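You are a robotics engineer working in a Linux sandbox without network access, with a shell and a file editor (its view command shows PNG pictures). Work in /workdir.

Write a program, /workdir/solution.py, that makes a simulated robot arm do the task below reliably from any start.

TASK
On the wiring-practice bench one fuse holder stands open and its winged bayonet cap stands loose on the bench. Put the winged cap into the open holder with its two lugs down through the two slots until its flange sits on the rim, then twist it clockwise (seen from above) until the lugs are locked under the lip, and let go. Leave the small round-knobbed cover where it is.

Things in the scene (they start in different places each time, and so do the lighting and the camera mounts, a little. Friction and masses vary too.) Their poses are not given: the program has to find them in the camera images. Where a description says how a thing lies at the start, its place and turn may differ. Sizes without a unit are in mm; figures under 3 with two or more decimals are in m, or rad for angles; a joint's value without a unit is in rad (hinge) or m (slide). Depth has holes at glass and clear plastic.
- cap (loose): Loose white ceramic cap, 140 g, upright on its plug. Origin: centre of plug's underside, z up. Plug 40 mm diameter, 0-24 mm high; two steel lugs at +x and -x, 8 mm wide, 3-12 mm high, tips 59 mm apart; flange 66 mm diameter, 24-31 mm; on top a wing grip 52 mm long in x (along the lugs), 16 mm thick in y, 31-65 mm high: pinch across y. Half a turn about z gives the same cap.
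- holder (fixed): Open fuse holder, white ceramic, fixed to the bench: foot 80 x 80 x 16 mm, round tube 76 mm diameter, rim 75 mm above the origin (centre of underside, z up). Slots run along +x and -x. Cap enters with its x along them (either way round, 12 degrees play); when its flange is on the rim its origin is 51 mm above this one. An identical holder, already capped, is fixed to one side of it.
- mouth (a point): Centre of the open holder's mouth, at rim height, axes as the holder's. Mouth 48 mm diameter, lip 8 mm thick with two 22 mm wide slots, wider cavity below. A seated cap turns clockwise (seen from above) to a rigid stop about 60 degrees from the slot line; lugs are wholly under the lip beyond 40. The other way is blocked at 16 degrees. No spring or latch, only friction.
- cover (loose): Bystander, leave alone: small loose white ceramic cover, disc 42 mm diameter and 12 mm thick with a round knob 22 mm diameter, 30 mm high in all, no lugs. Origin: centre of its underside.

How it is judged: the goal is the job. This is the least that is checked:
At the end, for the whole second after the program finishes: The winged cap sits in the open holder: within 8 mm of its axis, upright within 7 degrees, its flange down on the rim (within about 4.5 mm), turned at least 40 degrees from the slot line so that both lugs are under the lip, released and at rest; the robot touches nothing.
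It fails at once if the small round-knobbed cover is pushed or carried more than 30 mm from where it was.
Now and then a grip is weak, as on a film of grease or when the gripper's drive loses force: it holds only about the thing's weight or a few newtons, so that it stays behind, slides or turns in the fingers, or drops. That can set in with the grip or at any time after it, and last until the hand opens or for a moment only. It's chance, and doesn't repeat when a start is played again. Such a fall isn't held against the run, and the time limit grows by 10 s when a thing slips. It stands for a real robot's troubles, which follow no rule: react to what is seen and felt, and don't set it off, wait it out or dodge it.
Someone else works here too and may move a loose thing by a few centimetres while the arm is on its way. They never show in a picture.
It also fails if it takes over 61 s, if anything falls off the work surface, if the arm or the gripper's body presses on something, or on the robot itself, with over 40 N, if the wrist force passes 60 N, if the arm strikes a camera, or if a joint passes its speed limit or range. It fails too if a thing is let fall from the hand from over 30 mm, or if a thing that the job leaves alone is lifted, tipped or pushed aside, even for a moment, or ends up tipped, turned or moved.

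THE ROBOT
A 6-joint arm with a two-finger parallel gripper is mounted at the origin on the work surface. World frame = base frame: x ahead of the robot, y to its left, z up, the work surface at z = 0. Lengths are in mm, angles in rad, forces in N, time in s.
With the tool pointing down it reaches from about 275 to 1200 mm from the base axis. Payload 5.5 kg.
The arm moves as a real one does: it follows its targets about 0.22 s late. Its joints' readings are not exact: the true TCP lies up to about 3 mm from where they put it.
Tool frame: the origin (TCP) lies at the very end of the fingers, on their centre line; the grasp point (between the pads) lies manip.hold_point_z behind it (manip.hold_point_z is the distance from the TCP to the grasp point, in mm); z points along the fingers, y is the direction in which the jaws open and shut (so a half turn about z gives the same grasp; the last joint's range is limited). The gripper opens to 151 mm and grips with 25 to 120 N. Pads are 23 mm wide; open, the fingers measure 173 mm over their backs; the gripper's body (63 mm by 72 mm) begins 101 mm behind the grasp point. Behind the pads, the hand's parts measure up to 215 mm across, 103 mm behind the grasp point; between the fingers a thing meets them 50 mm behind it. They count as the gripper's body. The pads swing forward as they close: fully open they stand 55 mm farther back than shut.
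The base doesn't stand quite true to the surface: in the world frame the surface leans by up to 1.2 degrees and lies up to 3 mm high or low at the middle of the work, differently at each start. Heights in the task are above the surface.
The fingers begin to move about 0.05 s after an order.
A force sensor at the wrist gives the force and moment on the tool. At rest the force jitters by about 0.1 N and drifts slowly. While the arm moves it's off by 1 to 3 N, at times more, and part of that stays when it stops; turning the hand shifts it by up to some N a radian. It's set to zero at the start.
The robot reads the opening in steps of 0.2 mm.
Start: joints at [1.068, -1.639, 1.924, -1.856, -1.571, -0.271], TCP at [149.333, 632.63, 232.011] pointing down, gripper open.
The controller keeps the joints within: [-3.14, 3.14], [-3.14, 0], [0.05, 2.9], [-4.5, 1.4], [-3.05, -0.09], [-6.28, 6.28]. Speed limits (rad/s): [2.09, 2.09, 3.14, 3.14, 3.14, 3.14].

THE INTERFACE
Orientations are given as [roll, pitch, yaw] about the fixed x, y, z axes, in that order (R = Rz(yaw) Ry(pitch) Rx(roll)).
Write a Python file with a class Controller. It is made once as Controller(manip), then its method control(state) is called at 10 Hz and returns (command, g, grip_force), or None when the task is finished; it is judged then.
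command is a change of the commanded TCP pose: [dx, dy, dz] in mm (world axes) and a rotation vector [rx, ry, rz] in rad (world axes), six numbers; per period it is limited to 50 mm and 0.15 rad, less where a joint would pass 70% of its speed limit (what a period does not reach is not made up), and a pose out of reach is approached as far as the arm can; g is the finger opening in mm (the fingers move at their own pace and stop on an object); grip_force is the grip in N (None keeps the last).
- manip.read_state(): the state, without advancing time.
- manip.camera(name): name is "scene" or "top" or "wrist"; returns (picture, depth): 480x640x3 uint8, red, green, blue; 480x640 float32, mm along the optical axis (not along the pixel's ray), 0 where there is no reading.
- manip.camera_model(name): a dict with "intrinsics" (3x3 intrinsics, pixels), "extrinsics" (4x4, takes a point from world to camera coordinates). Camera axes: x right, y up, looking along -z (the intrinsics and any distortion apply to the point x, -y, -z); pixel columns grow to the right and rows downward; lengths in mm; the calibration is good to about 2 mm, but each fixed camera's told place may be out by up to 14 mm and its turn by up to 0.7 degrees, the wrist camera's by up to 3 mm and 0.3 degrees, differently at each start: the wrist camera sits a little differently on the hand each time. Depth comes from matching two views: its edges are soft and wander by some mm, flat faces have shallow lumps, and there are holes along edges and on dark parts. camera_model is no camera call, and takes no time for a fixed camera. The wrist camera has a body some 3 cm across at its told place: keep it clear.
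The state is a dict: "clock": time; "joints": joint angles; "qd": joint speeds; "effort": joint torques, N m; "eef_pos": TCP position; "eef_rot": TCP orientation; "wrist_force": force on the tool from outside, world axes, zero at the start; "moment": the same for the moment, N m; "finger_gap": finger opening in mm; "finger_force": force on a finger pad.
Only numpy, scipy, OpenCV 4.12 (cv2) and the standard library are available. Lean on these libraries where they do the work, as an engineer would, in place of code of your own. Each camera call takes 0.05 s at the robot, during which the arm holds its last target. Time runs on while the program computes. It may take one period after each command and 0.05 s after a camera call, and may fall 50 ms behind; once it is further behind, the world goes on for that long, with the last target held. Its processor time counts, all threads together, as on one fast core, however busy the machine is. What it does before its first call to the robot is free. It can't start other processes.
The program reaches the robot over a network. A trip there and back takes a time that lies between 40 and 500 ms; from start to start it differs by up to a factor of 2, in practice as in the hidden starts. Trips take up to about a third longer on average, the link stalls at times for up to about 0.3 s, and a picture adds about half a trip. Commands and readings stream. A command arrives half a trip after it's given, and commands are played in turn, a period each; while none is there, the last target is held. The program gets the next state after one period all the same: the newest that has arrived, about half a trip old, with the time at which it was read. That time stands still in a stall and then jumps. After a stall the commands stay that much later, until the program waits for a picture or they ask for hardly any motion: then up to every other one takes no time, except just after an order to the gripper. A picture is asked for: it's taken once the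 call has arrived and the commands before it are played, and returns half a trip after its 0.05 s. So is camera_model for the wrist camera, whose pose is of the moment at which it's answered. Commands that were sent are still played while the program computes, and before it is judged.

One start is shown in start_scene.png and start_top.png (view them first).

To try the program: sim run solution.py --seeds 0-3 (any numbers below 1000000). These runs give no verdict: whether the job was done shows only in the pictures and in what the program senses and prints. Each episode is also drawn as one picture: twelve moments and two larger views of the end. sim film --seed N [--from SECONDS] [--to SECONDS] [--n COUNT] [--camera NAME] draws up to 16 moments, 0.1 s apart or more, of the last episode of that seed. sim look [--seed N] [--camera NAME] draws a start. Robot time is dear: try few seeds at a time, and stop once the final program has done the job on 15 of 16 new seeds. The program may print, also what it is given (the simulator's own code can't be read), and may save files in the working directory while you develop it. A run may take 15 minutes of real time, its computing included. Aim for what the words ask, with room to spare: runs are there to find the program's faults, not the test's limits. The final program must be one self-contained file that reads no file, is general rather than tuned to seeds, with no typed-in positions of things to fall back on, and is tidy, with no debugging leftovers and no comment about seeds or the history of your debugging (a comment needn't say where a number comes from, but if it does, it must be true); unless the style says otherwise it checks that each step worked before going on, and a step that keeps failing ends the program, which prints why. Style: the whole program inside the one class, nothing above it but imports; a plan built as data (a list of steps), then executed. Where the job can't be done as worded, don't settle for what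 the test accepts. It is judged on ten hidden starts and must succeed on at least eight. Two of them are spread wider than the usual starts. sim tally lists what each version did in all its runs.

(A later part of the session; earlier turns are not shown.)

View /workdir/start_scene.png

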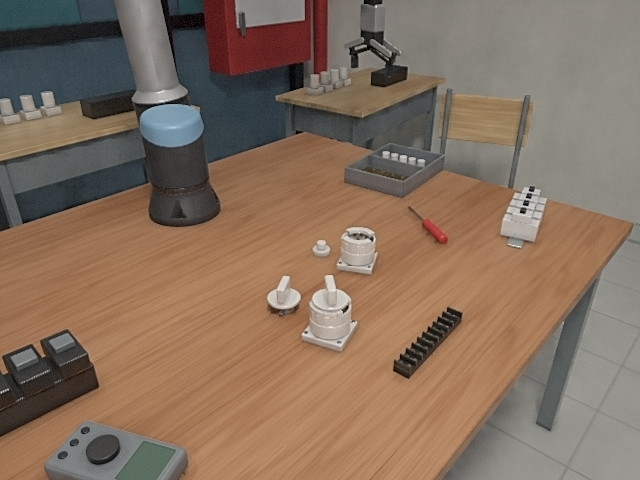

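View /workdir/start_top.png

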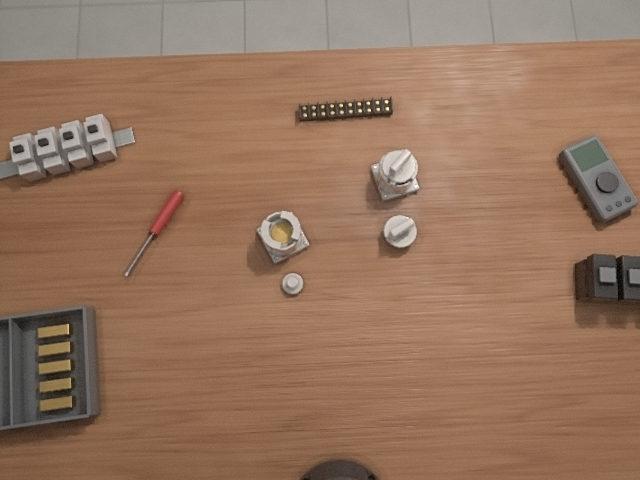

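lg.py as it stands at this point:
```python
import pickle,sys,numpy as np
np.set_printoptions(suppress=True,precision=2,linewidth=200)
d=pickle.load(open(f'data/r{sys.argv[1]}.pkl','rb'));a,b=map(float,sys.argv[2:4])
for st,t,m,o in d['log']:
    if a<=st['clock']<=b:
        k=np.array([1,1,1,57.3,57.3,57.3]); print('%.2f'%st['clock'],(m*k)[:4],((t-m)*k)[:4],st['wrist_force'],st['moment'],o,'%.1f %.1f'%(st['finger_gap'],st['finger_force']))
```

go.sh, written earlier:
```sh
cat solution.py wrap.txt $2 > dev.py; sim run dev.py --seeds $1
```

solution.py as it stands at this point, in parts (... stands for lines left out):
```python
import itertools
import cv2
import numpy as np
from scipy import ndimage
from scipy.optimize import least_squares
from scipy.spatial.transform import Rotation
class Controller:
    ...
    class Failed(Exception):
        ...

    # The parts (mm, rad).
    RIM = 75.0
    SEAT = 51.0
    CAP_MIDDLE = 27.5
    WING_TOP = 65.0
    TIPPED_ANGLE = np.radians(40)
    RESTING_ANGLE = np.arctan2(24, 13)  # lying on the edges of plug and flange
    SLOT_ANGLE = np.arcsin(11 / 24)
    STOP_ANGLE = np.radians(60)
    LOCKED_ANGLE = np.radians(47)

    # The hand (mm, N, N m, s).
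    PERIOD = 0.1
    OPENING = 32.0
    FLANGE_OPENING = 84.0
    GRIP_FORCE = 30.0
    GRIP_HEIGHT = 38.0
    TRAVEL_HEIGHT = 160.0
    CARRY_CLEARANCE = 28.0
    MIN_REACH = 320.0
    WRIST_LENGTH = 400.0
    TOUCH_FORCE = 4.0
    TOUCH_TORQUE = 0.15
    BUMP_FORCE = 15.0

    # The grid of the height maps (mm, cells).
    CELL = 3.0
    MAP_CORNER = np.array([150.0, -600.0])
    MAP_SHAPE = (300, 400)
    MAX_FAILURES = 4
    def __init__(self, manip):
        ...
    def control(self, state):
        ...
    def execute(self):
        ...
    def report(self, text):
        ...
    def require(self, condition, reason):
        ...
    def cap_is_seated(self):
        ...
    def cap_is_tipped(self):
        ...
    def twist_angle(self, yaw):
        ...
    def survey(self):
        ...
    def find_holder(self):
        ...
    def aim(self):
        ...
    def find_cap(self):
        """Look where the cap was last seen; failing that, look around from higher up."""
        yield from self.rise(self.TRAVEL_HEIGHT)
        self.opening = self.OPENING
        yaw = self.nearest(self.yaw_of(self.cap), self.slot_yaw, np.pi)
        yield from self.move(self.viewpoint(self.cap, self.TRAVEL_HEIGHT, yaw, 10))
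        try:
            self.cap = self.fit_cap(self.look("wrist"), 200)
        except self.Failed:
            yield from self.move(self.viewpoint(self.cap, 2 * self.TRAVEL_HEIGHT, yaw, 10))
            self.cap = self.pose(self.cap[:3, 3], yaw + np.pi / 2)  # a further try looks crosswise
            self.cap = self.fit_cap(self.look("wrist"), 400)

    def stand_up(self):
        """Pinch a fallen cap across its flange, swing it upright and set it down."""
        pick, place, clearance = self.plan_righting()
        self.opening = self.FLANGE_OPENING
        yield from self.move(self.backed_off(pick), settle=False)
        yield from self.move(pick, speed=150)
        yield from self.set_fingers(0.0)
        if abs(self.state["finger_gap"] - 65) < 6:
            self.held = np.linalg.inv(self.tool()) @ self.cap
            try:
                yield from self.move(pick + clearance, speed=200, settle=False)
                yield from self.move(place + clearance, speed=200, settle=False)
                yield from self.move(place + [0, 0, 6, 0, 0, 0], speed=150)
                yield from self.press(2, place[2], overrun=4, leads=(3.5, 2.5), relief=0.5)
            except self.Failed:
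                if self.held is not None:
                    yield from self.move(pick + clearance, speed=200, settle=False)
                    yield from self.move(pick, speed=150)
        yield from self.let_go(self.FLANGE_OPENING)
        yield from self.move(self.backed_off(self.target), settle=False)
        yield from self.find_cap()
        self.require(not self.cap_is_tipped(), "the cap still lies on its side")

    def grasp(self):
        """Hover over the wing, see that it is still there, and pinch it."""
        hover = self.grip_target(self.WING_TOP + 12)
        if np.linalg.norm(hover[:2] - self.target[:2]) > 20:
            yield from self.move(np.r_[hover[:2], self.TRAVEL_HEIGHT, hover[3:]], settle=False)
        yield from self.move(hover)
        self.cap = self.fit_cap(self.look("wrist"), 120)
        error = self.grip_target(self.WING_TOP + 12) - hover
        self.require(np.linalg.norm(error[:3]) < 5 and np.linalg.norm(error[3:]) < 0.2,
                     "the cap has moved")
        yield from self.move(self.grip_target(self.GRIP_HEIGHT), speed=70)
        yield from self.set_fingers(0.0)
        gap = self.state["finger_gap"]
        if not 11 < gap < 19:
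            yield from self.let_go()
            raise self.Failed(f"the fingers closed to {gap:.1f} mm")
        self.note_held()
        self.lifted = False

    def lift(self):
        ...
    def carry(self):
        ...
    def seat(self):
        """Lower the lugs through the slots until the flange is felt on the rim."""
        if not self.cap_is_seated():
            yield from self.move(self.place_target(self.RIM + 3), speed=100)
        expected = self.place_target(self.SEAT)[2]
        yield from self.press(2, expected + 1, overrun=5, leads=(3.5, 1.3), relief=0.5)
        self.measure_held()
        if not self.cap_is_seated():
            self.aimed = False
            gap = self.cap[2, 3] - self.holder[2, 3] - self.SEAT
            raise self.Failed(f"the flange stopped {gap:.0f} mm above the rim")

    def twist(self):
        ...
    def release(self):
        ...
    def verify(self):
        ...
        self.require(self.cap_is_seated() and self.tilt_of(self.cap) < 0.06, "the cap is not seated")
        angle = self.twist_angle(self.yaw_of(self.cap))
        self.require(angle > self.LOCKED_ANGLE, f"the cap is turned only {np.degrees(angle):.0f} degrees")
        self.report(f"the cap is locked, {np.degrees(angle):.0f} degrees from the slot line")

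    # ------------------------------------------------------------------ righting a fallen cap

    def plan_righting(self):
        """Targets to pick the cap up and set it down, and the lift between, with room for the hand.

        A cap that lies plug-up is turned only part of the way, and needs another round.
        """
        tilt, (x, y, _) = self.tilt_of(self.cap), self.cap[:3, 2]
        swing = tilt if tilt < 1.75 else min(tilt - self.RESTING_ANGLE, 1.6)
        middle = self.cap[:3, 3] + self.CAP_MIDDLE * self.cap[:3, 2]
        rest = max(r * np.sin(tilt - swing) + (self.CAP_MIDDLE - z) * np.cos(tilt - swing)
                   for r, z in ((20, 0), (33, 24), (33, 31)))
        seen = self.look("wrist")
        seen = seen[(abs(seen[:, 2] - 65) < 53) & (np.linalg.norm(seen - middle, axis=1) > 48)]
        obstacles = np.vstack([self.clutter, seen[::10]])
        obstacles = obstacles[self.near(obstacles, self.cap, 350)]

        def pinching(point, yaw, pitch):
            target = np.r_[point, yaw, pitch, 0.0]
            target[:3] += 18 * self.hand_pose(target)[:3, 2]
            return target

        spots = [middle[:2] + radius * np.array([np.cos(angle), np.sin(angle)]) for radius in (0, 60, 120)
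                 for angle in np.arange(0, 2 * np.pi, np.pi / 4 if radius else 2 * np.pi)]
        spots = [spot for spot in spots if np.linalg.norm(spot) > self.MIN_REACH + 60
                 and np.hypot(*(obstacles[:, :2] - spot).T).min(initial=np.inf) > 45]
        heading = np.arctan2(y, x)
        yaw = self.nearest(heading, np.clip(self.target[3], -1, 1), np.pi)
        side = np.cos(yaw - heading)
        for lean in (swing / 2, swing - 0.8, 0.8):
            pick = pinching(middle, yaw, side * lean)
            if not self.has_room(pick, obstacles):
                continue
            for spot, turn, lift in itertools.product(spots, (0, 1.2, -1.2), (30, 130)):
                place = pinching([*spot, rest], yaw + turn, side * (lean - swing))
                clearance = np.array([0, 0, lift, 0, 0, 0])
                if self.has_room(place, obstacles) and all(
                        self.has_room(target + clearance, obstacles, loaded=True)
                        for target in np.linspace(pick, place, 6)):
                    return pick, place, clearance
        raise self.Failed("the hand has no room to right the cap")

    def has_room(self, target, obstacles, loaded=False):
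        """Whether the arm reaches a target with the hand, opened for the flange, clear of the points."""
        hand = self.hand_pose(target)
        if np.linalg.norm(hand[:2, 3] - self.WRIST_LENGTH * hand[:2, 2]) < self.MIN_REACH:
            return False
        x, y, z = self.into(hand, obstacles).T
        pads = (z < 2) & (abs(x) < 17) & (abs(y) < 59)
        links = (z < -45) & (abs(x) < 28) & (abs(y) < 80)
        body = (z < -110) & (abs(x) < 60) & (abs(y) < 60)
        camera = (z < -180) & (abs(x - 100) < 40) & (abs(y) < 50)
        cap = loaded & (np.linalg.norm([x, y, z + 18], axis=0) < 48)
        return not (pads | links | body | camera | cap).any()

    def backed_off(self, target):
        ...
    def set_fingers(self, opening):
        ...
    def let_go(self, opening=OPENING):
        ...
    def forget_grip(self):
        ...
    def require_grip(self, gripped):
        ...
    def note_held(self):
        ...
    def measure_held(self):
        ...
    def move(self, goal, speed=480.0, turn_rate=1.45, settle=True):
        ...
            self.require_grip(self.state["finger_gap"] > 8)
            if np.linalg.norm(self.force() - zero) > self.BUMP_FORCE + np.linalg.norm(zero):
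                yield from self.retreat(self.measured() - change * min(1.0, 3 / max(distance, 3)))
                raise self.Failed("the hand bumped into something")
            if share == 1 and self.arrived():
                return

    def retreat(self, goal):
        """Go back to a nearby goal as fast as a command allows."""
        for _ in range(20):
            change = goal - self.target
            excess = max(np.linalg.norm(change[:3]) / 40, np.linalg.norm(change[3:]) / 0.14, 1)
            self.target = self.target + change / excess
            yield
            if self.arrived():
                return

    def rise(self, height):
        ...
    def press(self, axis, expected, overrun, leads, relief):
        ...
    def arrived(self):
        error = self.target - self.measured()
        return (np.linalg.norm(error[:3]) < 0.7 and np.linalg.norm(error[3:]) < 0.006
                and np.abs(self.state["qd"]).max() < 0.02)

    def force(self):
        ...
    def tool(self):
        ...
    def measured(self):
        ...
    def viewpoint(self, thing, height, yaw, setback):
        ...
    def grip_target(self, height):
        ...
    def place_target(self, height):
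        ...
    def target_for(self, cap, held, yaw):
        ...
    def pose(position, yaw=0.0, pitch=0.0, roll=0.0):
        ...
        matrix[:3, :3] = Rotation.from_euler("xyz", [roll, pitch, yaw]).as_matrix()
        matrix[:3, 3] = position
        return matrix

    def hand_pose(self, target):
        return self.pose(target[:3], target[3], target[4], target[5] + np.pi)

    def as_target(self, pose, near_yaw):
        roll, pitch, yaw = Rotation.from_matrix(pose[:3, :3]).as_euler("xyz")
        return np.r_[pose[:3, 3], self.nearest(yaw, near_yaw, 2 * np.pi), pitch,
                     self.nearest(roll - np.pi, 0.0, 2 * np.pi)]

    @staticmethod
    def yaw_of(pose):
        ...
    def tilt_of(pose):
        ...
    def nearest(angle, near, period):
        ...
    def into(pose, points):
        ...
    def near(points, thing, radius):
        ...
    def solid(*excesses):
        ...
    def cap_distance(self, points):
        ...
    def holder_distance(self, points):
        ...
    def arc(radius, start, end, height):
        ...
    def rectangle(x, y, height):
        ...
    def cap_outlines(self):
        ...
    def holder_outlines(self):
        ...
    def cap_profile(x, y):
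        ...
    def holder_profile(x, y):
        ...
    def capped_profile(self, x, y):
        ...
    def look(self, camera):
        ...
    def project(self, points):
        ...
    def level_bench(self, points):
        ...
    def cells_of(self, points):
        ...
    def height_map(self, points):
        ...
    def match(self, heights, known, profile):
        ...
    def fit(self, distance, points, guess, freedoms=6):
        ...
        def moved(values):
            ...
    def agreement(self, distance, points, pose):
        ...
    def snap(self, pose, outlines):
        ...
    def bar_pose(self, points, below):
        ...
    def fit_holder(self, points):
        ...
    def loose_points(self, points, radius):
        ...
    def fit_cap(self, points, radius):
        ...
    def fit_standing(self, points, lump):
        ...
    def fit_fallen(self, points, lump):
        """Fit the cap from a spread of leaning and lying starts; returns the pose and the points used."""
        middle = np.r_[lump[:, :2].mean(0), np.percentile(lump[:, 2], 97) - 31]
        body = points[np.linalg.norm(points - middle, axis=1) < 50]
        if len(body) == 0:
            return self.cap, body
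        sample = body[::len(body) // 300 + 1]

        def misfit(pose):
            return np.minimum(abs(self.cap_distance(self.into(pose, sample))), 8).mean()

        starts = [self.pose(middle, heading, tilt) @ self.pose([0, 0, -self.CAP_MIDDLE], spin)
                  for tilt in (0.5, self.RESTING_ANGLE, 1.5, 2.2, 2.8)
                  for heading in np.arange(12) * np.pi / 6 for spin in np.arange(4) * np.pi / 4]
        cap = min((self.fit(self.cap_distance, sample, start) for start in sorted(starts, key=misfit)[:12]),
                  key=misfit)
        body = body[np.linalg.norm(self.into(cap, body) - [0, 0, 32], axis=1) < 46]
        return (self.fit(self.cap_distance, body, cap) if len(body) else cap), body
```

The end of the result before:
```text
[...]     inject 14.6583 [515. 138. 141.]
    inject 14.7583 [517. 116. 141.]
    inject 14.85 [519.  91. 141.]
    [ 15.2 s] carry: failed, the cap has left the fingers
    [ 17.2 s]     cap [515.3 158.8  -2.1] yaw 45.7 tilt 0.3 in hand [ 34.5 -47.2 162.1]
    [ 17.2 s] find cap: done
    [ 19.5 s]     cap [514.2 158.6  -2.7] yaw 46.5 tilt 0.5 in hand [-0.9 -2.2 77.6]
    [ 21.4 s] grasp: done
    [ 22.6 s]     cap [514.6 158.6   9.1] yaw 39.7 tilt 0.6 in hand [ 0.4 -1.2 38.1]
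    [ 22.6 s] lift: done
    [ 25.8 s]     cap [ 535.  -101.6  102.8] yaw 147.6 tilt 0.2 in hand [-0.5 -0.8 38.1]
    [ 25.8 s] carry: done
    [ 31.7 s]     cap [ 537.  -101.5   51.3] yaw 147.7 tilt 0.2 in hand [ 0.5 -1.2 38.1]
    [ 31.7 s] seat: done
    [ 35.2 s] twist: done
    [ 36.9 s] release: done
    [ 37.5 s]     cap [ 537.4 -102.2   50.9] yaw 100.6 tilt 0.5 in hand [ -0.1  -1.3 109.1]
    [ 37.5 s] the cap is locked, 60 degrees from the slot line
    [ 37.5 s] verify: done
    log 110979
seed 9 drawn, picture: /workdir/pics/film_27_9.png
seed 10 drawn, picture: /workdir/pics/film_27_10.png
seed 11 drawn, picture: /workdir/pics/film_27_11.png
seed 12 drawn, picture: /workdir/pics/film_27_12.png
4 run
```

```bash
cd /workdir; for f in $(ls -t data | head -4); do python3 -c "
import pickle,numpy as np
d=pickle.load(open('data/$f','rb'));print('$f',d['msgs'][1],d['log'][-1][0]['clock'])
q=np.array([l[0]['qd'] for l in d['log']]);t=np.array([l[0]['clock'] for l in d['log']]);r=abs(q)/[2.09,2.09,3.14,3.14,3.14,3.14];print(r.max(0).round(2),t[r.argmax(0)].round(1))"; done; sim film --seed 11 --from 33 --to 43.4 --n 12 --camera wrist
```

```text
r112795.pkl (4.1583, '    holder [556.1  14.   -0.1] yaw 15.7 capped [675. 132.] cap [453. -72.]') 37.025
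[0.5  0.22 0.22 0.23 0.22 0.34] [ 2.1 21.8 21.9 26.  26.5  7. ]
r110979.pkl (4.2, '    holder [ 535.4 -101.5    0.2] yaw 161.0 capped [630. 210.] cap [516. 177.]') 37.0083
[0.61 0.25 0.13 0.13 0.   0.41] [ 2.2  1.8  1.6 23.4 15.4  5.4]
r113110.pkl (3.6667, '    holder [702.3 121.8  -0.2] yaw 152.4 capped [570. -57.] cap [ 423. -243.]') 33.95
[0.48 0.36 0.14 0.24 0.36 0.67] [21.8 26.9 26.8 22.1 21.8 27.3]
r115443.pkl (3.8333, '    holder [595.2  86.1  -0.3] yaw 159.4 capped [ 639. -189.] cap [ 408. -201.]') 22.4417
[0.47 0.16 0.1  0.14 0.01 0.66] [ 2.1  1.7  1.6 19.1  7.2  7.2]
picture: /workdir/pics/part_1_11.png
```

View /workdir/pics/part_1_11.png

```bash
cd /workdir; python3 lg.py 113110 17 30 | awk 'NR%2'; echo;  python3 lg.py 112795 26 34 | awk 'NR%3==0'
```

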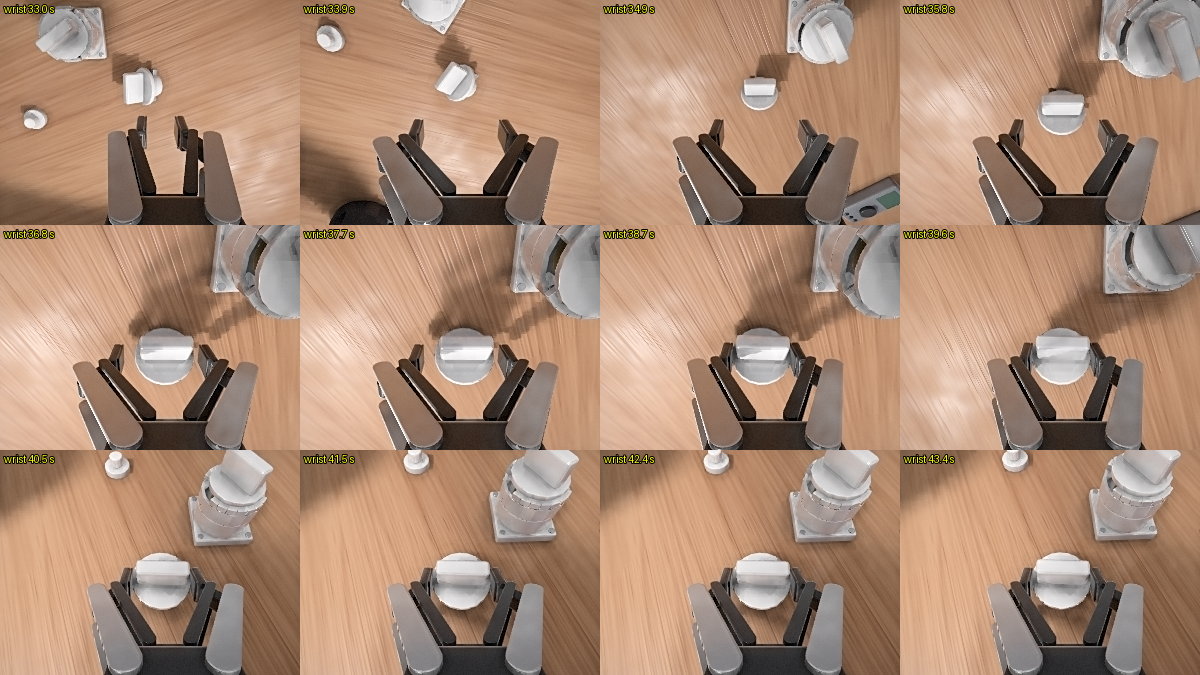

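```text
17.24 [ 478.61 -175.71  159.99   21.48] [0.35 9.27 0.01 4.79] [0.01 0.22 0.2 ] [ 0.03 -0.01  0.  ] 84.0 32.1 0.0
17.43 [ 478.61 -174.54  159.96   22.09] [ 1.18 30.19  0.04 15.59] [-0.69 -0.49  0.24] [-0.07  0.04 -0.01] 84.0 54.3 0.0
17.64 [ 478.95 -164.69  159.87   27.19] [ 1.83 46.7   0.13 24.1 ] [ 0.17 -1.3   0.34] [-0.05 -0.06  0.01] 84.0 83.9 0.0
17.84 [ 479.66 -144.58  159.59   37.5 ] [ 1.96 48.68  0.41 25.22] [ 0.4  -0.93  0.49] [ 0.15 -0.3   0.01] 84.0 83.9 0.0
18.03 [ 480.49 -121.08  159.46   49.59] [ 1.48 34.45  0.54 17.91] [ 0.18 -0.48  0.56] [ 0.52 -0.43  0.01] 84.0 83.9 0.0
18.24 [481.32 -99.55 159.49  60.71] [-0.14 11.01 -5.87  6.79] [ 0.26  1.65 -0.61] [ 0.93 -0.42 -0.01] 84.0 83.9 0.0
18.43 [481.7  -89.83 159.21  65.83] [ -2.6   -3.72 -22.41   1.67] [-0.27  0.43 -0.15] [ 1.01 -0.35  0.  ] 84.0 83.9 0.0
18.64 [481.19 -89.39 152.8   67.2 ] [ -5.03 -11.25 -39.78   0.3 ] [-0.53  0.2   0.6 ] [ 0.94 -0.37  0.01] 84.0 83.9 0.0
18.83 [479.47 -93.31 138.09  67.44] [ -6.67 -15.46 -52.33   0.05] [0.1  0.29 1.26] [ 0.96 -0.36 -0.  ] 84.0 83.9 0.0
19.02 [477.04 -99.6  116.94  67.49] [ -7.61 -17.29 -58.44   0.01] [-0.08  0.29  0.08] [ 0.95 -0.35  0.01] 84.0 83.9 0.0
19.23 [ 473.75 -107.72   89.68   67.5 ] [ -7.26 -16.27 -54.96   0.  ] [-0.07 -0.09  0.66] [ 0.93 -0.37  0.01] 84.0 83.9 0.0
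19.43 [ 470.56 -115.36   64.01   67.5 ] [ -6.15 -13.64 -46.1   -0.  ] [ 0.04  0.53 -0.4 ] [ 0.95 -0.36  0.01] 84.0 83.9 0.0
19.64 [ 467.22 -122.97   38.27   67.5 ] [ -3.6   -7.94 -26.75  -0.  ] [ 0.16 -0.46  0.06] [ 0.95 -0.37  0.01] 84.0 83.9 0.0
19.83 [ 464.99 -127.82   21.82   67.5 ] [ -1.37  -3.08 -10.3   -0.  ] [-0.1  -0.25 -0.44] [ 0.95 -0.37  0.  ] 84.0 83.9 0.0
20.04 [ 463.82 -130.23   13.62   67.5 ] [-0.2  -0.67 -2.1  -0.  ] [-0.17 -0.19 -0.19] [ 0.94 -0.38  0.  ] 84.0 83.9 0.0
20.24 [ 463.65 -130.79   11.88   67.5 ] [-0.03 -0.12 -0.36 -0.  ] [0.04 0.11 0.24] [ 0.95 -0.38  0.01] 0.0 83.9 0.0
20.43 [ 463.63 -130.9    11.58   67.5 ] [-0.01 -0.01 -0.06 -0.  ] [ 0.05  0.05 -0.18] [ 0.93 -0.38  0.01] 0.0 80.3 0.0
20.63 [ 463.93 -131.08   11.78   67.49] [-0.31  0.18  4.43  0.01] [0.26 0.18 3.45] [ 0.63 -0.33  0.06] 0.0 64.3 31.5
20.83 [ 463.92 -131.08   11.84   67.49] [-0.29  0.18 24.99  0.01] [ 0.65 -0.02  1.96] [ 0.72 -0.55  0.09] 0.0 64.3 31.8
21.04 [ 463.35 -130.78   18.04   67.51] [ 0.42  0.21 23.61 -0.01] [-0.18 -0.05 -1.91] [ 1.13 -0.45  0.01] 0.0 64.1 32.6
21.23 [ 463.7  -130.9    32.46   67.5 ] [ 1.03  2.66 10.1  -0.  ] [ 0.07  0.28 -0.76] [ 1.11 -0.45  0.  ] 0.0 64.1 32.6
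21.43 [ 463.6  -130.19   39.48   67.52] [ 2.68  5.69  4.53 -0.03] [ 0.7   1.08 -0.87] [ 1.11 -0.46  0.02] 0.0 64.1 32.5
21.64 [ 462.79 -127.67   40.1    67.58] [ 5.24  7.39  5.55 -0.08] [ 0.1   0.81 -1.22] [ 0.61 -0.28 -0.01] 0.0 64.1 32.6
21.83 [ 462.16 -123.32   39.24   67.67] [ 7.42  6.79  7.87 -0.17] [-0.83 -0.7  -0.67] [-0.21  0.02 -0.  ] 0.0 64.1 32.6
22.03 [ 463.19 -117.8    39.65   67.71] [ 7.35  3.59  8.37 -0.21] [-0.58 -0.23 -0.82] [-1.17  0.4  -0.01] 0.0 64.1 32.6
22.23 [ 466.1  -114.21   42.52   67.6 ] [ 4.58  0.34  1.88 -0.1 ] [-0.41 -1.5  -1.67] [-1.99  0.75 -0.01] 0.0 64.1 32.6
22.43 [ 468.83 -113.5    45.67   67.48] [  1.85  -0.37 -17.78   0.01] [-0.1  -1.02 -2.6 ] [-2.43  0.97 -0.02] 0.0 64.1 32.6
22.64 [ 470.34 -114.     42.1    67.48] [  0.34   0.14 -17.96   0.01] [-0.21 -0.85 -1.66] [-2.43  1.   -0.04] 0.0 64.1 32.6
22.83 [ 470.57 -113.9    31.07   67.48] [ 0.11  0.03 -6.93  0.01] [ 0.29 -0.37 -2.06] [-2.52  1.05 -0.02] 0.0 64.1 32.6
23.04 [ 470.59 -113.8    25.4    67.49] [ 0.09 -0.06 -1.26  0.01] [-0.43 -0.1  -1.7 ] [-2.49  1.03 -0.02] 0.0 64.1 32.6
23.23 [ 470.61 -113.83   24.33   67.49] [ 0.07 -0.04 -2.52  0.01] [-0.05 -0.4  -1.7 ] [-2.49  1.03 -0.03] 0.0 64.1 32.6
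23.43 [ 470.64 -113.87   23.76   67.5 ] [ 0.05 -0.   -3.5  -0.  ] [-0.07 -0.25 -1.5 ] [-2.47  1.01 -0.01] 0.0 64.1 32.6
23.64 [ 470.64 -113.86   21.93   67.5 ] [ 0.04 -0.01 -3.5   0.  ] [-0.29 -0.14 -1.64] [-2.47  1.03 -0.02] 0.0 64.1 32.6
23.84 [ 470.63 -113.83   20.34   67.5 ] [ 0.05 -0.03 -3.5   0.  ] [-0.3  -0.22 -1.52] [-2.46  1.03 -0.02] 0.0 64.1 32.6
24.03 [ 470.63 -113.85   18.7    67.49] [ 0.05 -0.02 -3.06  0.  ] [-0.16 -0.36 -1.26] [-2.39  1.   -0.  ] 0.0 64.1 32.6
24.23 [ 470.91 -114.12   17.34   67.51] [-0.23  0.25  1.11 -0.01] [-1.7  -1.93  9.63] [0.05 0.24 0.23] 0.0 64.1 33.2
24.44 [ 471.17 -114.27   16.72   67.5 ] [-0.48  0.41  1.73 -0.  ] [-5.84 -1.03 25.07] [ 4.14 -0.22  1.3 ] 0.0 64.1 34.0
24.64 [ 470.87 -114.     17.75   67.51] [-0.19  0.14  0.7  -0.01] [0.09 0.31 2.03] [-1.29  0.43 -0.1 ] 0.0 64.1 32.8
24.82 [ 470.71 -113.88   18.27   67.5 ] [-0.03  0.01  0.19 -0.  ] [-0.09 -0.08 -0.11] [-1.98  0.8  -0.04] 84.0 64.1 32.7
25.03 [ 470.69 -113.9    18.42   67.5 ] [-1.57 -3.74  4.   -0.  ] [-0.23 -0.43 -0.25] [-2.08  0.86 -0.02] 84.0 83.1 0.0
25.24 [ 470.61 -113.92   18.55   67.49] [-11.98 -29.03  30.48   0.01] [-0.12 -0.21 -0.34] [-2.06  0.86 -0.02] 84.0 83.9 0.0
25.43 [ 468.21 -119.36   24.34   67.48] [-25.42 -61.82  64.89   0.02] [-0.24  0.63 -1.45] [-2.07  0.87 -0.02] 84.0 83.9 0.0
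25.63 [ 459.54 -141.67   46.98   67.48] [-32.59 -77.75  82.44   0.02] [ 0.47  0.36 -0.97] [-2.06  0.86 -0.01] 84.0 83.9 0.0
25.84 [ 445.08 -178.5    84.65   67.48] [-28.62 -66.24  71.38   0.01] [-0.66  0.39 -0.29] [-2.08  0.87 -0.02] 84.0 83.9 0.0
26.03 [ 430.76 -213.34  121.23   67.5 ] [-15.61 -34.32  38.77  -0.72] [-0.49 -1.09 -1.16] [-2.07  0.86 -0.02] 32.0 83.9 0.0
26.24 [ 419.63 -239.08  149.     67.49] [-2.58 -2.43 11.   -6.  ] [-0.08 -1.72  1.07] [-2.11  0.86 -0.04] 32.0 78.9 0.0
26.44 [ 416.33 -245.5   157.82   66.22] [  4.08  14.89   2.18 -14.11] [ 0.07 -1.28 -0.14] [-2.16  0.89 -0.08] 32.0 47.0 0.0
26.64 [ 417.23 -241.16  159.71   61.25] [  7.55  24.76   0.29 -21.35] [-0.4  -1.37  0.79] [-1.98  1.02 -0.07] 32.0 32.1 0.0
26.83 [ 420.02 -231.5   160.17   52.85] [  9.71  31.12  -0.17 -26.73] [-0.81 -0.88 -0.52] [-1.62  1.2  -0.02] 32.0 32.1 0.0
27.04 [ 424.25 -217.08  159.57   40.75] [ 10.52  33.09   0.43 -28.73] [-0.9  -0.74 -0.04] [-1.13  1.31  0.  ] 32.0 32.1 0.0
27.23 [ 428.38 -201.7   157.98   28.13] [ 11.1   33.01   2.02 -29.26] [-0.1  -0.63  0.12] [-0.61  1.2   0.02] 32.0 32.1 0.0
27.43 [ 432.44 -185.47  157.22   14.59] [ 10.97  29.52   2.78 -26.67] [-0.63  0.79 -0.36] [-0.21  0.96  0.01] 32.0 32.1 0.0
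27.64 [ 437.2  -170.03  158.26    1.03] [  8.89  22.79   1.74 -20.6 ] [-0.56 -0.54  0.41] [0.05 0.63 0.02] 32.0 32.1 0.0
27.83 [ 441.68 -158.28  159.34   -9.56] [  5.41  14.27   0.66 -12.79] [-0.64  0.07  0.66] [ 0.13  0.3  -0.01] 32.0 32.1 0.0
28.03 [ 445.1  -149.58  159.8   -17.37] [ 1.99  5.58  0.2  -4.98] [-0.1   0.72  0.17] [ 0.09  0.04 -0.  ] 32.0 32.1 0.0
28.23 [ 446.59 -145.56  159.89  -20.95] [ 0.5   1.56  0.11 -1.4 ] [-0.09  0.2   0.17] [ 0.06 -0.   -0.01] 32.0 32.1 0.0
28.43 [ 446.88 -144.59  159.91  -21.82] [ 0.2   0.59  0.09 -0.52] [-0.25  0.19  0.  ] [ 0.03 -0.   -0.  ] 32.0 32.1 0.0
28.63 [ 446.92 -144.41  159.9   -21.99] [ 0.17  0.41  0.1  -0.36] [-0.36  0.23  0.13] [0.04 0.01 0.02] 32.0 32.1 0.0
28.84 [ 446.92 -144.37  159.9   -22.02] [ 0.17  0.37  0.1  -0.33] [-0.4   0.15  0.21] [0.04 0.01 0.01] 32.0 32.1 0.0
29.04 [ 446.92 -144.37  159.89  -22.03] [ 0.17  0.37  0.11 -0.32] [-0.33  0.29  0.11] [0.03 0.01 0.  ] 32.0 32.1 0.0
29.24 [ 446.92 -144.37  159.89  -22.03] [ 0.17  0.36  0.11 -0.32] [-0.41  0.3   0.15] [ 0.02 -0.    0.01] 32.0 32.1 0.0
29.44 [ 446.93 -144.37  159.9   -22.03] [ 0.16  0.36  0.1  -0.32] [-0.39  0.17  0.22] [ 0.03 -0.    0.  ] 32.0 32.1 0.0
29.63 [ 446.93 -144.37  159.9   -22.03] [ 0.16  0.37  0.1  -0.32] [-0.34  0.29  0.16] [ 0.02 -0.01 -0.  ] 32.0 32.1 0.0
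29.82 [ 446.93 -144.37  159.9   -22.03] [-1.64  0.94  0.1  -0.28] [-0.35  0.18  0.16] [0.02 0.01 0.01] 32.0 32.1 0.0

26.19 [430.77  35.86  40.96 -61.42] [  0.36   6.81   5.26 -28.91] [ 0.05  0.36 -1.74] [-0.01 -0.16  0.01] 0.0 64.1 32.6
26.48 [428.92  40.08  42.01 -77.37] [  2.08   5.58   5.58 -25.69] [ 0.46 -0.21 -1.07] [-1.08 -0.41 -0.01] 0.0 64.1 32.7
26.79 [428.26  44.42  44.31 -93.41] [  2.68   2.44   3.83 -14.74] [-0.95 -1.8  -2.79] [-2.1   0.06  0.01] 0.0 64.1 32.7
27.10 [ 429.5    46.66   46.76 -104.52] [  1.44   0.2  -18.87  -3.63] [-0.34 -0.48 -2.66] [-2.61  0.66  0.08] 0.0 64.1 32.7
27.39 [ 430.77   46.73   42.41 -107.78] [  0.18   0.13 -18.26  -0.38] [-0.62 -0.39 -1.23] [-2.59  0.77  0.05] 0.0 64.1 32.7
27.68 [ 430.83   46.93   27.35 -108.14] [ 0.12 -0.08 -3.21 -0.01] [-0.68  0.23 -2.57] [-2.68  0.81  0.04] 0.0 64.1 32.7
28.00 [ 430.87   46.91   24.3  -108.16] [ 0.07 -0.06 -2.5   0.01] [-0.76 -0.06 -1.99] [-2.64  0.8   0.03] 0.0 64.1 32.7
28.28 [ 430.89   46.89   23.73 -108.15] [ 0.06 -0.04 -3.5   0.  ] [-0.73 -0.1  -1.85] [-2.64  0.79  0.03] 0.0 64.1 32.7
28.59 [ 430.88   46.92   21.21 -108.16] [ 0.07 -0.06 -3.5   0.01] [-0.59  0.07 -2.17] [-2.64  0.81  0.04] 0.0 64.1 32.7
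28.88 [ 430.89   46.9    19.5  -108.16] [ 0.05 -0.04 -3.5   0.  ] [-0.75 -0.21 -2.05] [-2.65  0.79  0.04] 0.0 64.1 32.7
29.20 [ 430.88   46.9    17.32 -108.16] [ 0.06 -0.04 -2.5   0.  ] [-0.59  0.1  -2.01] [-2.63  0.8   0.03] 0.0 64.1 32.7
29.49 [ 431.11   46.77   16.03 -108.16] [-0.16  0.09  0.8   0.  ] [-3.32 -0.92 10.18] [0.3  0.56 0.64] 0.0 64.1 33.3
29.80 [ 431.48   46.71   15.4  -108.18] [-0.53  0.14  1.43  0.02] [-9.42 -0.37 32.51] [6.33 0.55 2.3 ] 0.0 64.1 34.5
30.10 [ 431.05   46.82   16.55 -108.15] [-0.11  0.03  0.27 -0.01] [-0.17  0.24  0.05] [-2.04  0.5  -0.08] 84.0 64.1 32.8
30.39 [ 430.96   46.87   16.8  -108.15] [-1.3  -3.93  4.03 -0.  ] [-0.52 -0.02 -0.05] [-2.15  0.64  0.02] 84.0 83.5 0.0
30.70 [ 430.85   46.77   16.97 -108.16] [-16.07 -49.22  50.25   0.01] [-0.59  0.34 -0.52] [-2.13  0.64  0.03] 84.0 83.9 0.0
30.99 [ 425.77   30.74   32.94 -108.18] [-30.82 -93.71  96.13   0.03] [-0.04  1.17 -0.72] [-2.15  0.65  0.03] 84.0 83.9 0.0
31.27 [ 411.38  -17.25   80.38 -108.17] [-26.35 -75.98  79.62   0.02] [-1.12  0.43 -0.02] [-2.14  0.64  0.02] 84.0 83.9 0.0
31.58 [ 393.28  -71.94  136.72 -108.15] [ -6.57 -14.05  23.28   6.02] [-0.29 -0.49  0.33] [-2.15  0.65  0.03] 32.0 83.9 0.0
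31.89 [ 386.17  -89.9   157.75 -106.89] [ 4.79 22.23  2.25 20.  ] [-1.56 -0.63 -0.15] [-2.24  0.66  0.08] 32.0 47.0 0.0
32.20 [387.44 -80.26 159.48 -97.63] [ 9.15 36.87  0.52 30.93] [-0.91 -0.55 -0.4 ] [-2.12  0.25  0.04] 32.0 32.1 0.0
32.48 [391.08 -62.07 159.09 -82.48] [11.33 43.83  0.91 36.67] [-0.26 -1.17  0.51] [-1.76 -0.31 -0.01] 32.0 32.1 0.0
32.80 [397.12 -37.27 158.98 -61.65] [10.13 39.9   1.02 33.21] [ 1.46 -0.7  -0.88] [-1.09 -0.7  -0.01] 32.0 32.1 0.0
33.10 [402.93 -14.53 159.12 -42.59] [ 6.99 28.66  0.88 23.71] [ 0.24 -0.22 -0.89] [-0.39 -0.6   0.02] 32.0 32.1 0.0
33.40 [407.64   4.53 159.67 -26.88] [ 2.48 10.47  0.33  8.73] [-1.02  0.51  0.11] [-0.01 -0.25  0.01] 32.0 32.1 0.0
33.67 [409.63  13.33 159.94 -19.65] [0.48 1.67 0.06 1.49] [-0.26  0.15 -0.05] [ 0.05 -0.05  0.01] 32.0 32.1 0.0
34.00 [410.12  15.02 160.   -18.16] [-0.89  1.12 -0.    0.06] [-0.65 -0.29 -0.17] [ 0.02 -0.04 -0.  ] 32.0 32.1 0.0
```

```bash
cd /workdir; python3 - <<'E'
s=open('solution.py').read()
def rep(a,b):
    global s
    assert s.count(a)==1,(s.count(a),a)
    s=s.replace(a,b)
rep('''                yield from self.move(place + [0, 0, 6, 0, 0, 0], speed=150)
                yield from self.press(2, place[2], overrun=4, leads=(3.5, 2.5), relief=0.5)
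''','''                yield from self.move(place, speed=150)
''')
rep("yield from self.move(pick, speed=150)\n        yield from self.set","yield from self.move(pick, speed=220)\n        yield from self.set")
rep("                    yield from self.move(pick, speed=150)\n","                    yield from self.move(pick + [0, 0, 4, 0, 0, 0], speed=150)\n")
rep("leads=(3.5, 1.3)","leads=(3.2, 1.3)")
rep('''        yaw = self.nearest(self.yaw_of(self.cap), self.slot_yaw, np.pi)
''','''        yaw = self.target[3] if self.cap_is_tipped() else self.yaw_of(self.cap)
        yaw = self.nearest(yaw, self.slot_yaw, np.pi)
''')
rep("if np.linalg.norm(hover[:2] - self.target[:2]) > 20:","if np.linalg.norm(hover[:2] - self.target[:2]) > 20 or abs(hover[3] - self.target[3]) > 0.4:")
a=s.index("    def plan_righting"); b=s.index("    def has_room")
s=s[:a]+'''    def plan_righting(self):
        """Targets to pick the cap up and set it down, and the lift between, with room for the hand.

        Released at a small tilt the cap rocks upright by itself. Where the hand cannot swing it
        that far, it is laid in the next resting pose and needs another round.
        """
        middle = self.cap[:3, 3] + self.CAP_MIDDLE * self.cap[:3, 2]
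        seen = self.look("wrist")
        seen = seen[(abs(seen[:, 2] - 65) < 53) & (np.linalg.norm(seen - middle, axis=1) > 48)]
        obstacles = np.vstack([self.clutter, seen[::10]])
        obstacles = obstacles[self.near(obstacles, self.cap, 350)]
        spots = [middle[:2]] + [middle[:2] + radius * np.array([np.cos(angle), np.sin(angle)])
                                for radius in (60, 120) for angle in np.arange(8) * np.pi / 4]
        spots = [spot for spot in spots if np.linalg.norm(spot) > self.MIN_REACH + 60
                 and np.hypot(*(obstacles[:, :2] - spot).T).min(initial=np.inf) > 50]
        heading = np.arctan2(self.cap[1, 2], self.cap[0, 2])
        yaw = self.nearest(heading, np.clip(self.target[3], -1, 1), np.pi)
        side = np.cos(yaw - heading)
        for end_tilt, share in itertools.product((0.0, 0.35, *self.RESTING_TILTS), (0.5, 0.25, 0.75, 0.0)):
            swing = self.tilt_of(self.cap) - end_tilt
            pick = self.flange_target(middle, yaw, side * swing * share)
            if swing < 0.3 or not self.has_room(pick, obstacles):
                continue
            height = 4 + max(r * np.sin(end_tilt) + (self.CAP_MIDDLE - z) * np.cos(end_tilt)
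                             for r, z in ((20, 0), (33, 24), (33, 31), (26, 65)))
            for spot, turn, lift in itertools.product(spots, (0, 1.2, -1.2), (30, 130)):
                place = self.flange_target([*spot, height], yaw + turn, side * swing * (share - 1))
                clearance = np.array([0, 0, lift, 0, 0, 0])
                if self.has_room(place, obstacles) and all(
                        self.has_room(target + clearance, obstacles, loaded=True)
                        for target in np.linspace(pick, place, 6)):
                    return pick, place, clearance
        raise self.Failed("the hand has no room to right the cap")

    def flange_target(self, middle, yaw, pitch):
        """The target that has the pads either side of a flange centred on this point."""
        target = np.r_[middle, yaw, pitch, 0.0]
        target[:3] += self.manip.hold_point_z * self.hand_pose(target)[:3, 2]
        return target

'''+s[b:]
rep("    RESTING_ANGLE = np.arctan2(24, 13)  # lying on the edges of plug and flange\n","    RESTING_TILTS = (1.03, 2.2)  # lying on flange and plug, or on flange and wing\n")
rep("(0.5, self.RESTING_ANGLE, 1.5, 2.2, 2.8)","(0.5, 1.5, 2.8, *self.RESTING_TILTS)")
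rep('''        hand = self.hand_pose(target)
        if np.linalg.norm(hand[:2, 3] - self.WRIST_LENGTH * hand[:2, 2]) < self.MIN_REACH:
            return False
        x, y, z = self.into(hand, obstacles).T
''','''        if abs(target[4]) > self.MAX_LEAN or np.linalg.norm(self.wrist(target)[:2]) < self.MIN_REACH:
            return False
        x, y, z = self.into(self.hand_pose(target), obstacles).T
''')
rep("z + 18]","z + self.manip.hold_point_z]")
rep("    WRIST_LENGTH = 400.0\n","    MAX_LEAN = 0.95\n    WRIST_LENGTH = 400.0\n    SHOULDER_OFFSET = 174.0\n")
a=s.index("    def move("); b=s.index("    def retreat")
s=s[:a]+'''    def move(self, goal, speed=480.0, settle=True):
        """Glide to the goal along a straight line; back off and fail on a bump."""
        start, change = self.target, goal - self.target
        count = int(self.duration(start, goal, speed) / self.PERIOD) + 1
        zero = self.force()
        for tick in range(1, count + (30 if settle else 1)):
            share = min(tick / count, 1.0)
            self.target = start + change * share ** 2 * (3 - 2 * share)
            yield
            self.require_grip(self.state["finger_gap"] > 8)
            load = np.linalg.norm(self.force() - zero)
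            if load > self.BUMP_FORCE + np.linalg.norm(zero):
                yield from self.retreat(self.measured() - change * 3 / max(np.linalg.norm(change[:3]), 3))
                raise self.Failed("the hand bumped into something")
            if share == 1 and self.arrived():
                return
            if tick == count + 14 and load < self.TOUCH_FORCE and self.is_still():
                self.sent = self.bench @ self.tool()  # the arm cut a command short: make it up

    def duration(self, start, goal, speed):
        """The time for a smooth move that keeps tool and joint speeds within their limits."""
        path = np.linspace(start, goal, 9)
        wrist = np.array([self.wrist(target) for target in path])
        reach = np.maximum(np.hypot(wrist[:, 0], wrist[:, 1]), self.MIN_REACH)
        base = np.unwrap(np.arctan2(wrist[:, 1], wrist[:, 0])) - np.arcsin(self.SHOULDER_OFFSET / reach)
        sweep = 8 * np.max(np.linalg.norm(np.diff(wrist, axis=0), axis=1) / reach[1:])
        spin = 8 * np.max(abs(np.diff(base - path[:, 3])))
        distance, angle = np.linalg.norm((goal - start)[:3]), np.linalg.norm((goal - start)[3:])
        peak = 1.5 * max(distance / speed, angle / 1.45, sweep / 1.2, spin / 1.9)
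        return max(peak, np.sqrt(distance / 250), np.sqrt(angle))

'''+s[b:]
rep('''        return (np.linalg.norm(error[:3]) < 0.7 and np.linalg.norm(error[3:]) < 0.006
                and np.abs(self.state["qd"]).max() < 0.02)
''','''        return np.linalg.norm(error[:3]) < 0.7 and np.linalg.norm(error[3:]) < 0.007 and self.is_still()

    def is_still(self):
        return np.abs(self.state["qd"]).max() < 0.02
''')
rep('''    def as_target''','''    def wrist(self, target):
        hand = self.hand_pose(target)
        return hand[:3, 3] - self.WRIST_LENGTH * hand[:3, 2]

    def as_target''')
open('solution.py','w').write(s)
E
sed -i 's/%100==0/%40==0/' wrap.txt;  sh go.sh 9-11 inj.txt | grep -v "holder\|survey\|aim"
```

```text
seed 9: stopped at 61.00 s: out of time (61.0 s, 1.29 s of it while the program computed)
  peaks (forces smoothed over 0.04 s; joint_speed as a share of its limit): {'wrist_N': 34.28, 'joint_speed': 0.51}; upsets: ['cap was moved 22 mm at 3.1 s']
  printed:
    [  8.3 s]     cap [423.2 -86.6   0.7] yaw 131.5 tilt 0.5 in hand [  4.1  21.  159.4]
    [  8.3 s] find cap: done
    [ 10.5 s]     cap [422.3 -86.5   0.8] yaw 131.0 tilt 0.2 in hand [-0.6  0.5 76.9]
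    [ 12.4 s] grasp: done
    [ 13.9 s]     cap [421.8 -87.   12.3] yaw 130.5 tilt 0.3 in hand [ 0.2  0.7 38.3]
    [ 13.9 s] lift: done
    inject 15.1 [473. -49. 141.]
    inject 15.2 [489. -36. 141.]
    [ 15.7 s] carry: failed, the cap has left the fingers
    [ 17.9 s]     cap [409.8 -27.3  37.7] yaw 149.8 tilt 100.4 in hand [-69.6  13.  122.3]
    [ 17.9 s] find cap: done
    [ 18.7 s]     righting [390.45 -13.32  15.05  -0.62  -0.18   0.  ] [380.3   -6.    19.88  -0.62   0.54   0.  ] 30
    [ 30.2 s]     cap [414.6 -29.6  34.6] yaw 178.9 tilt 93.1 in hand [ 15.8  -1.  125.4]
    [ 30.2 s] stand cap up: failed, the cap still lies on its side
    [ 31.8 s]     cap [414.6 -29.6  34.6] yaw 158.4 tilt 93.5 in hand [ 10.   -0.  125.4]
    [ 31.8 s] find cap: done
    [ 32.3 s]     righting [394.82 -14.8   15.15  -0.64  -0.15   0.  ] [386.37  -8.48  19.11  -0.64   0.45   0.  ] 30
    [ 42.8 s]     cap [410.5 -25.5  38.1] yaw 150.9 tilt 100.8 in hand [  4.7  -0.9 121.9]
    [ 42.8 s] stand cap up: failed, the cap still lies on its side
    [ 44.1 s]     cap [410.3 -25.6  38.3] yaw 149.0 tilt 101.3 in hand [  9.9   0.3 121.7]
    [ 44.1 s] find cap: done
    [ 44.7 s]     righting [391.23 -11.56  15.18  -0.64  -0.18   0.  ] [380.96  -3.97  19.99  -0.64   0.55   0.  ] 30
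    [ 55.7 s]     cap [416.4 -28.1  33.3] yaw 170.0 tilt 90.4 in hand [ 16.9  -1.8 126.7]
    [ 55.7 s] stand cap up: failed, the cap still lies on its side
    [ 57.0 s]     cap [416.6 -28.1  33.4] yaw 62.0 tilt 90.7 in hand [ 10.1  -0.1 126.6]
    [ 57.0 s] find cap: done
    [ 57.5 s]     righting [396.61 -12.98  15.2   -0.65  -0.14   0.  ] [388.83  -7.11  18.83  -0.65   0.42   0.  ] 30
seed 10: ran (46.0 s, 1.03 s of it while the program computed)
  peaks (forces smoothed over 0.04 s; joint_speed as a share of its limit): {'wrist_N': 13.37, 'joint_speed': 0.53}
  printed:
    [  8.8 s]     cap [ 408.6 -199.1    1.7] yaw 41.5 tilt 0.3 in hand [  9.3   4.1 158.3]
    [  8.8 s] find cap: done
    [ 10.4 s]     cap [ 409.2 -199.2    1.3] yaw 41.5 tilt 0.3 in hand [ 0.5  0.4 77.4]
    [ 12.3 s] grasp: done
    [ 13.6 s]     cap [ 407.2 -196.6    1.3] yaw 29.4 tilt 0.2 in hand [ 0.2 -3.2 49.9]
    [ 14.1 s] lift: failed, the cap slid 12 mm in the fingers
    [ 15.9 s]     cap [ 406.3 -195.8    1.7] yaw 42.9 tilt 0.1 in hand [  9.8  -1.2 158.3]
    [ 15.9 s] find cap: done
    [ 17.5 s]     cap [ 407.  -196.8    1.3] yaw 40.6 tilt 0.5 in hand [-0.2  1.3 77.5]
    [ 19.3 s] grasp: done
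    [ 20.6 s]     cap [ 405.2 -193.9   12.8] yaw 28.4 tilt 0.1 in hand [ 0.5 -3.3 38.4]
    [ 20.6 s] lift: done
    inject 21.625 [ 446. -138.  141.]
    inject 21.7417 [ 461. -116.  141.]
    [ 22.1 s] carry: failed, the cap has left the fingers
    [ 24.2 s]     cap [ 442.7 -150.2    1.3] yaw 32.0 tilt 0.6 in hand [-12.8  20.  158.7]
    [ 24.2 s] find cap: done
    [ 26.2 s]     cap [ 443.  -151.8    0.9] yaw 31.7 tilt 0.4 in hand [-0.6 -1.8 77.4]
    [ 28.3 s] grasp: done
    [ 29.5 s]     cap [ 443.4 -151.9   12.6] yaw 18.6 tilt 0.2 in hand [ 0.3 -2.9 38.3]
    [ 29.5 s] lift: done
    [ 32.6 s]     cap [595.4  89.3 102.3] yaw 148.2 tilt 0.4 in hand [-1.6 -3.2 38.3]
    [ 32.6 s] carry: done
    [ 39.2 s]     cap [598.   87.   50.5] yaw 161.9 tilt 0.3 in hand [-0.3 -2.3 38.3]
    [ 39.2 s] seat: done
    [ 42.5 s] twist: done
    [ 44.1 s] release: done
    [ 44.6 s]     cap [600.9  86.5  50.5] yaw 99.7 tilt 0.3 in hand [ -1.2  -3.4 109.5]
    [ 44.6 s] the cap is locked, 60 degrees from the slot line
    [ 44.6 s] verify: done
    log 115443
seed 11: ran (47.08 s, 1.07 s of it while the program computed)
  peaks (forces smoothed over 0.04 s; joint_speed as a share of its limit): {'wrist_N': 9.53, 'joint_speed': 0.56}
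  printed:
    [  8.7 s]     cap [ 436.8 -241.6    0.7] yaw 33.6 tilt 0.7 in hand [  8.5  -0.8 159.3]
    [  8.7 s] find cap: done
    [ 10.2 s]     cap [ 435.6 -241.1    0.4] yaw 34.2 tilt 0.3 in hand [-0.6 -1.1 77.3]
    [ 12.0 s] grasp: done
    [ 13.3 s]     cap [ 436.3 -241.6   12. ] yaw 23.3 tilt 0.1 in hand [ 0.2  0.9 38.3]
    [ 13.3 s] lift: done
    inject 14.5333 [ 468. -197.  182.]
    inject 14.6417 [ 481. -179.  182.]
    [ 15.0 s] carry: failed, the cap has left the fingers
    [ 16.6 s]     cap [ 455.4 -174.3   15.1] yaw 26.2 tilt 57.9 in hand [ -8.7 -17.8 144.9]
    [ 16.6 s] find cap: done
    [ 17.2 s]     righting [ 453.79 -159.81   13.94    1.68    0.51    0.  ] [ 451.84 -142.49   15.75    1.68   -0.51    0.  ] 30
    [ 26.9 s]     cap [ 450.9 -152.5    0.7] yaw 36.7 tilt 0.3 in hand [  7.7   0.2 159.3]
    [ 26.9 s] stand cap up: done
    [ 28.5 s]     cap [ 450.4 -152.7    0.4] yaw 36.3 tilt 0.2 in hand [-0.4  0.7 77.3]
    [ 30.3 s] grasp: done
    [ 31.5 s]     cap [ 450.2 -152.2   12. ] yaw 21.2 tilt 0.2 in hand [ 0.2  0.6 38.3]
    [ 31.5 s] lift: done
    [ 35.5 s]     cap [699.3 125.6 102.5] yaw 149.9 tilt 0.1 in hand [-1.3  0.6 38.3]
    [ 35.5 s] carry: done
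    [ 40.9 s]     cap [700.4 124.9  50.9] yaw 138.5 tilt 0.3 in hand [-1.7  0.9 38.3]
    [ 40.9 s] seat: done
    [ 43.8 s] twist: done
    [ 45.3 s] release: done
    [ 45.7 s]     cap [701.8 125.8  50.8] yaw 96.2 tilt 0.3 in hand [ -0.9   0.4 109.2]
    [ 45.7 s] the cap is locked, 56 degrees from the slot line
    [ 45.7 s] verify: done
    log 113110
seed 9 drawn, picture: /workdir/pics/film_30_9.png
seed 10 drawn, picture: /workdir/pics/film_30_10.png
seed 11 drawn, picture: /workdir/pics/film_30_11.png
3 run
```

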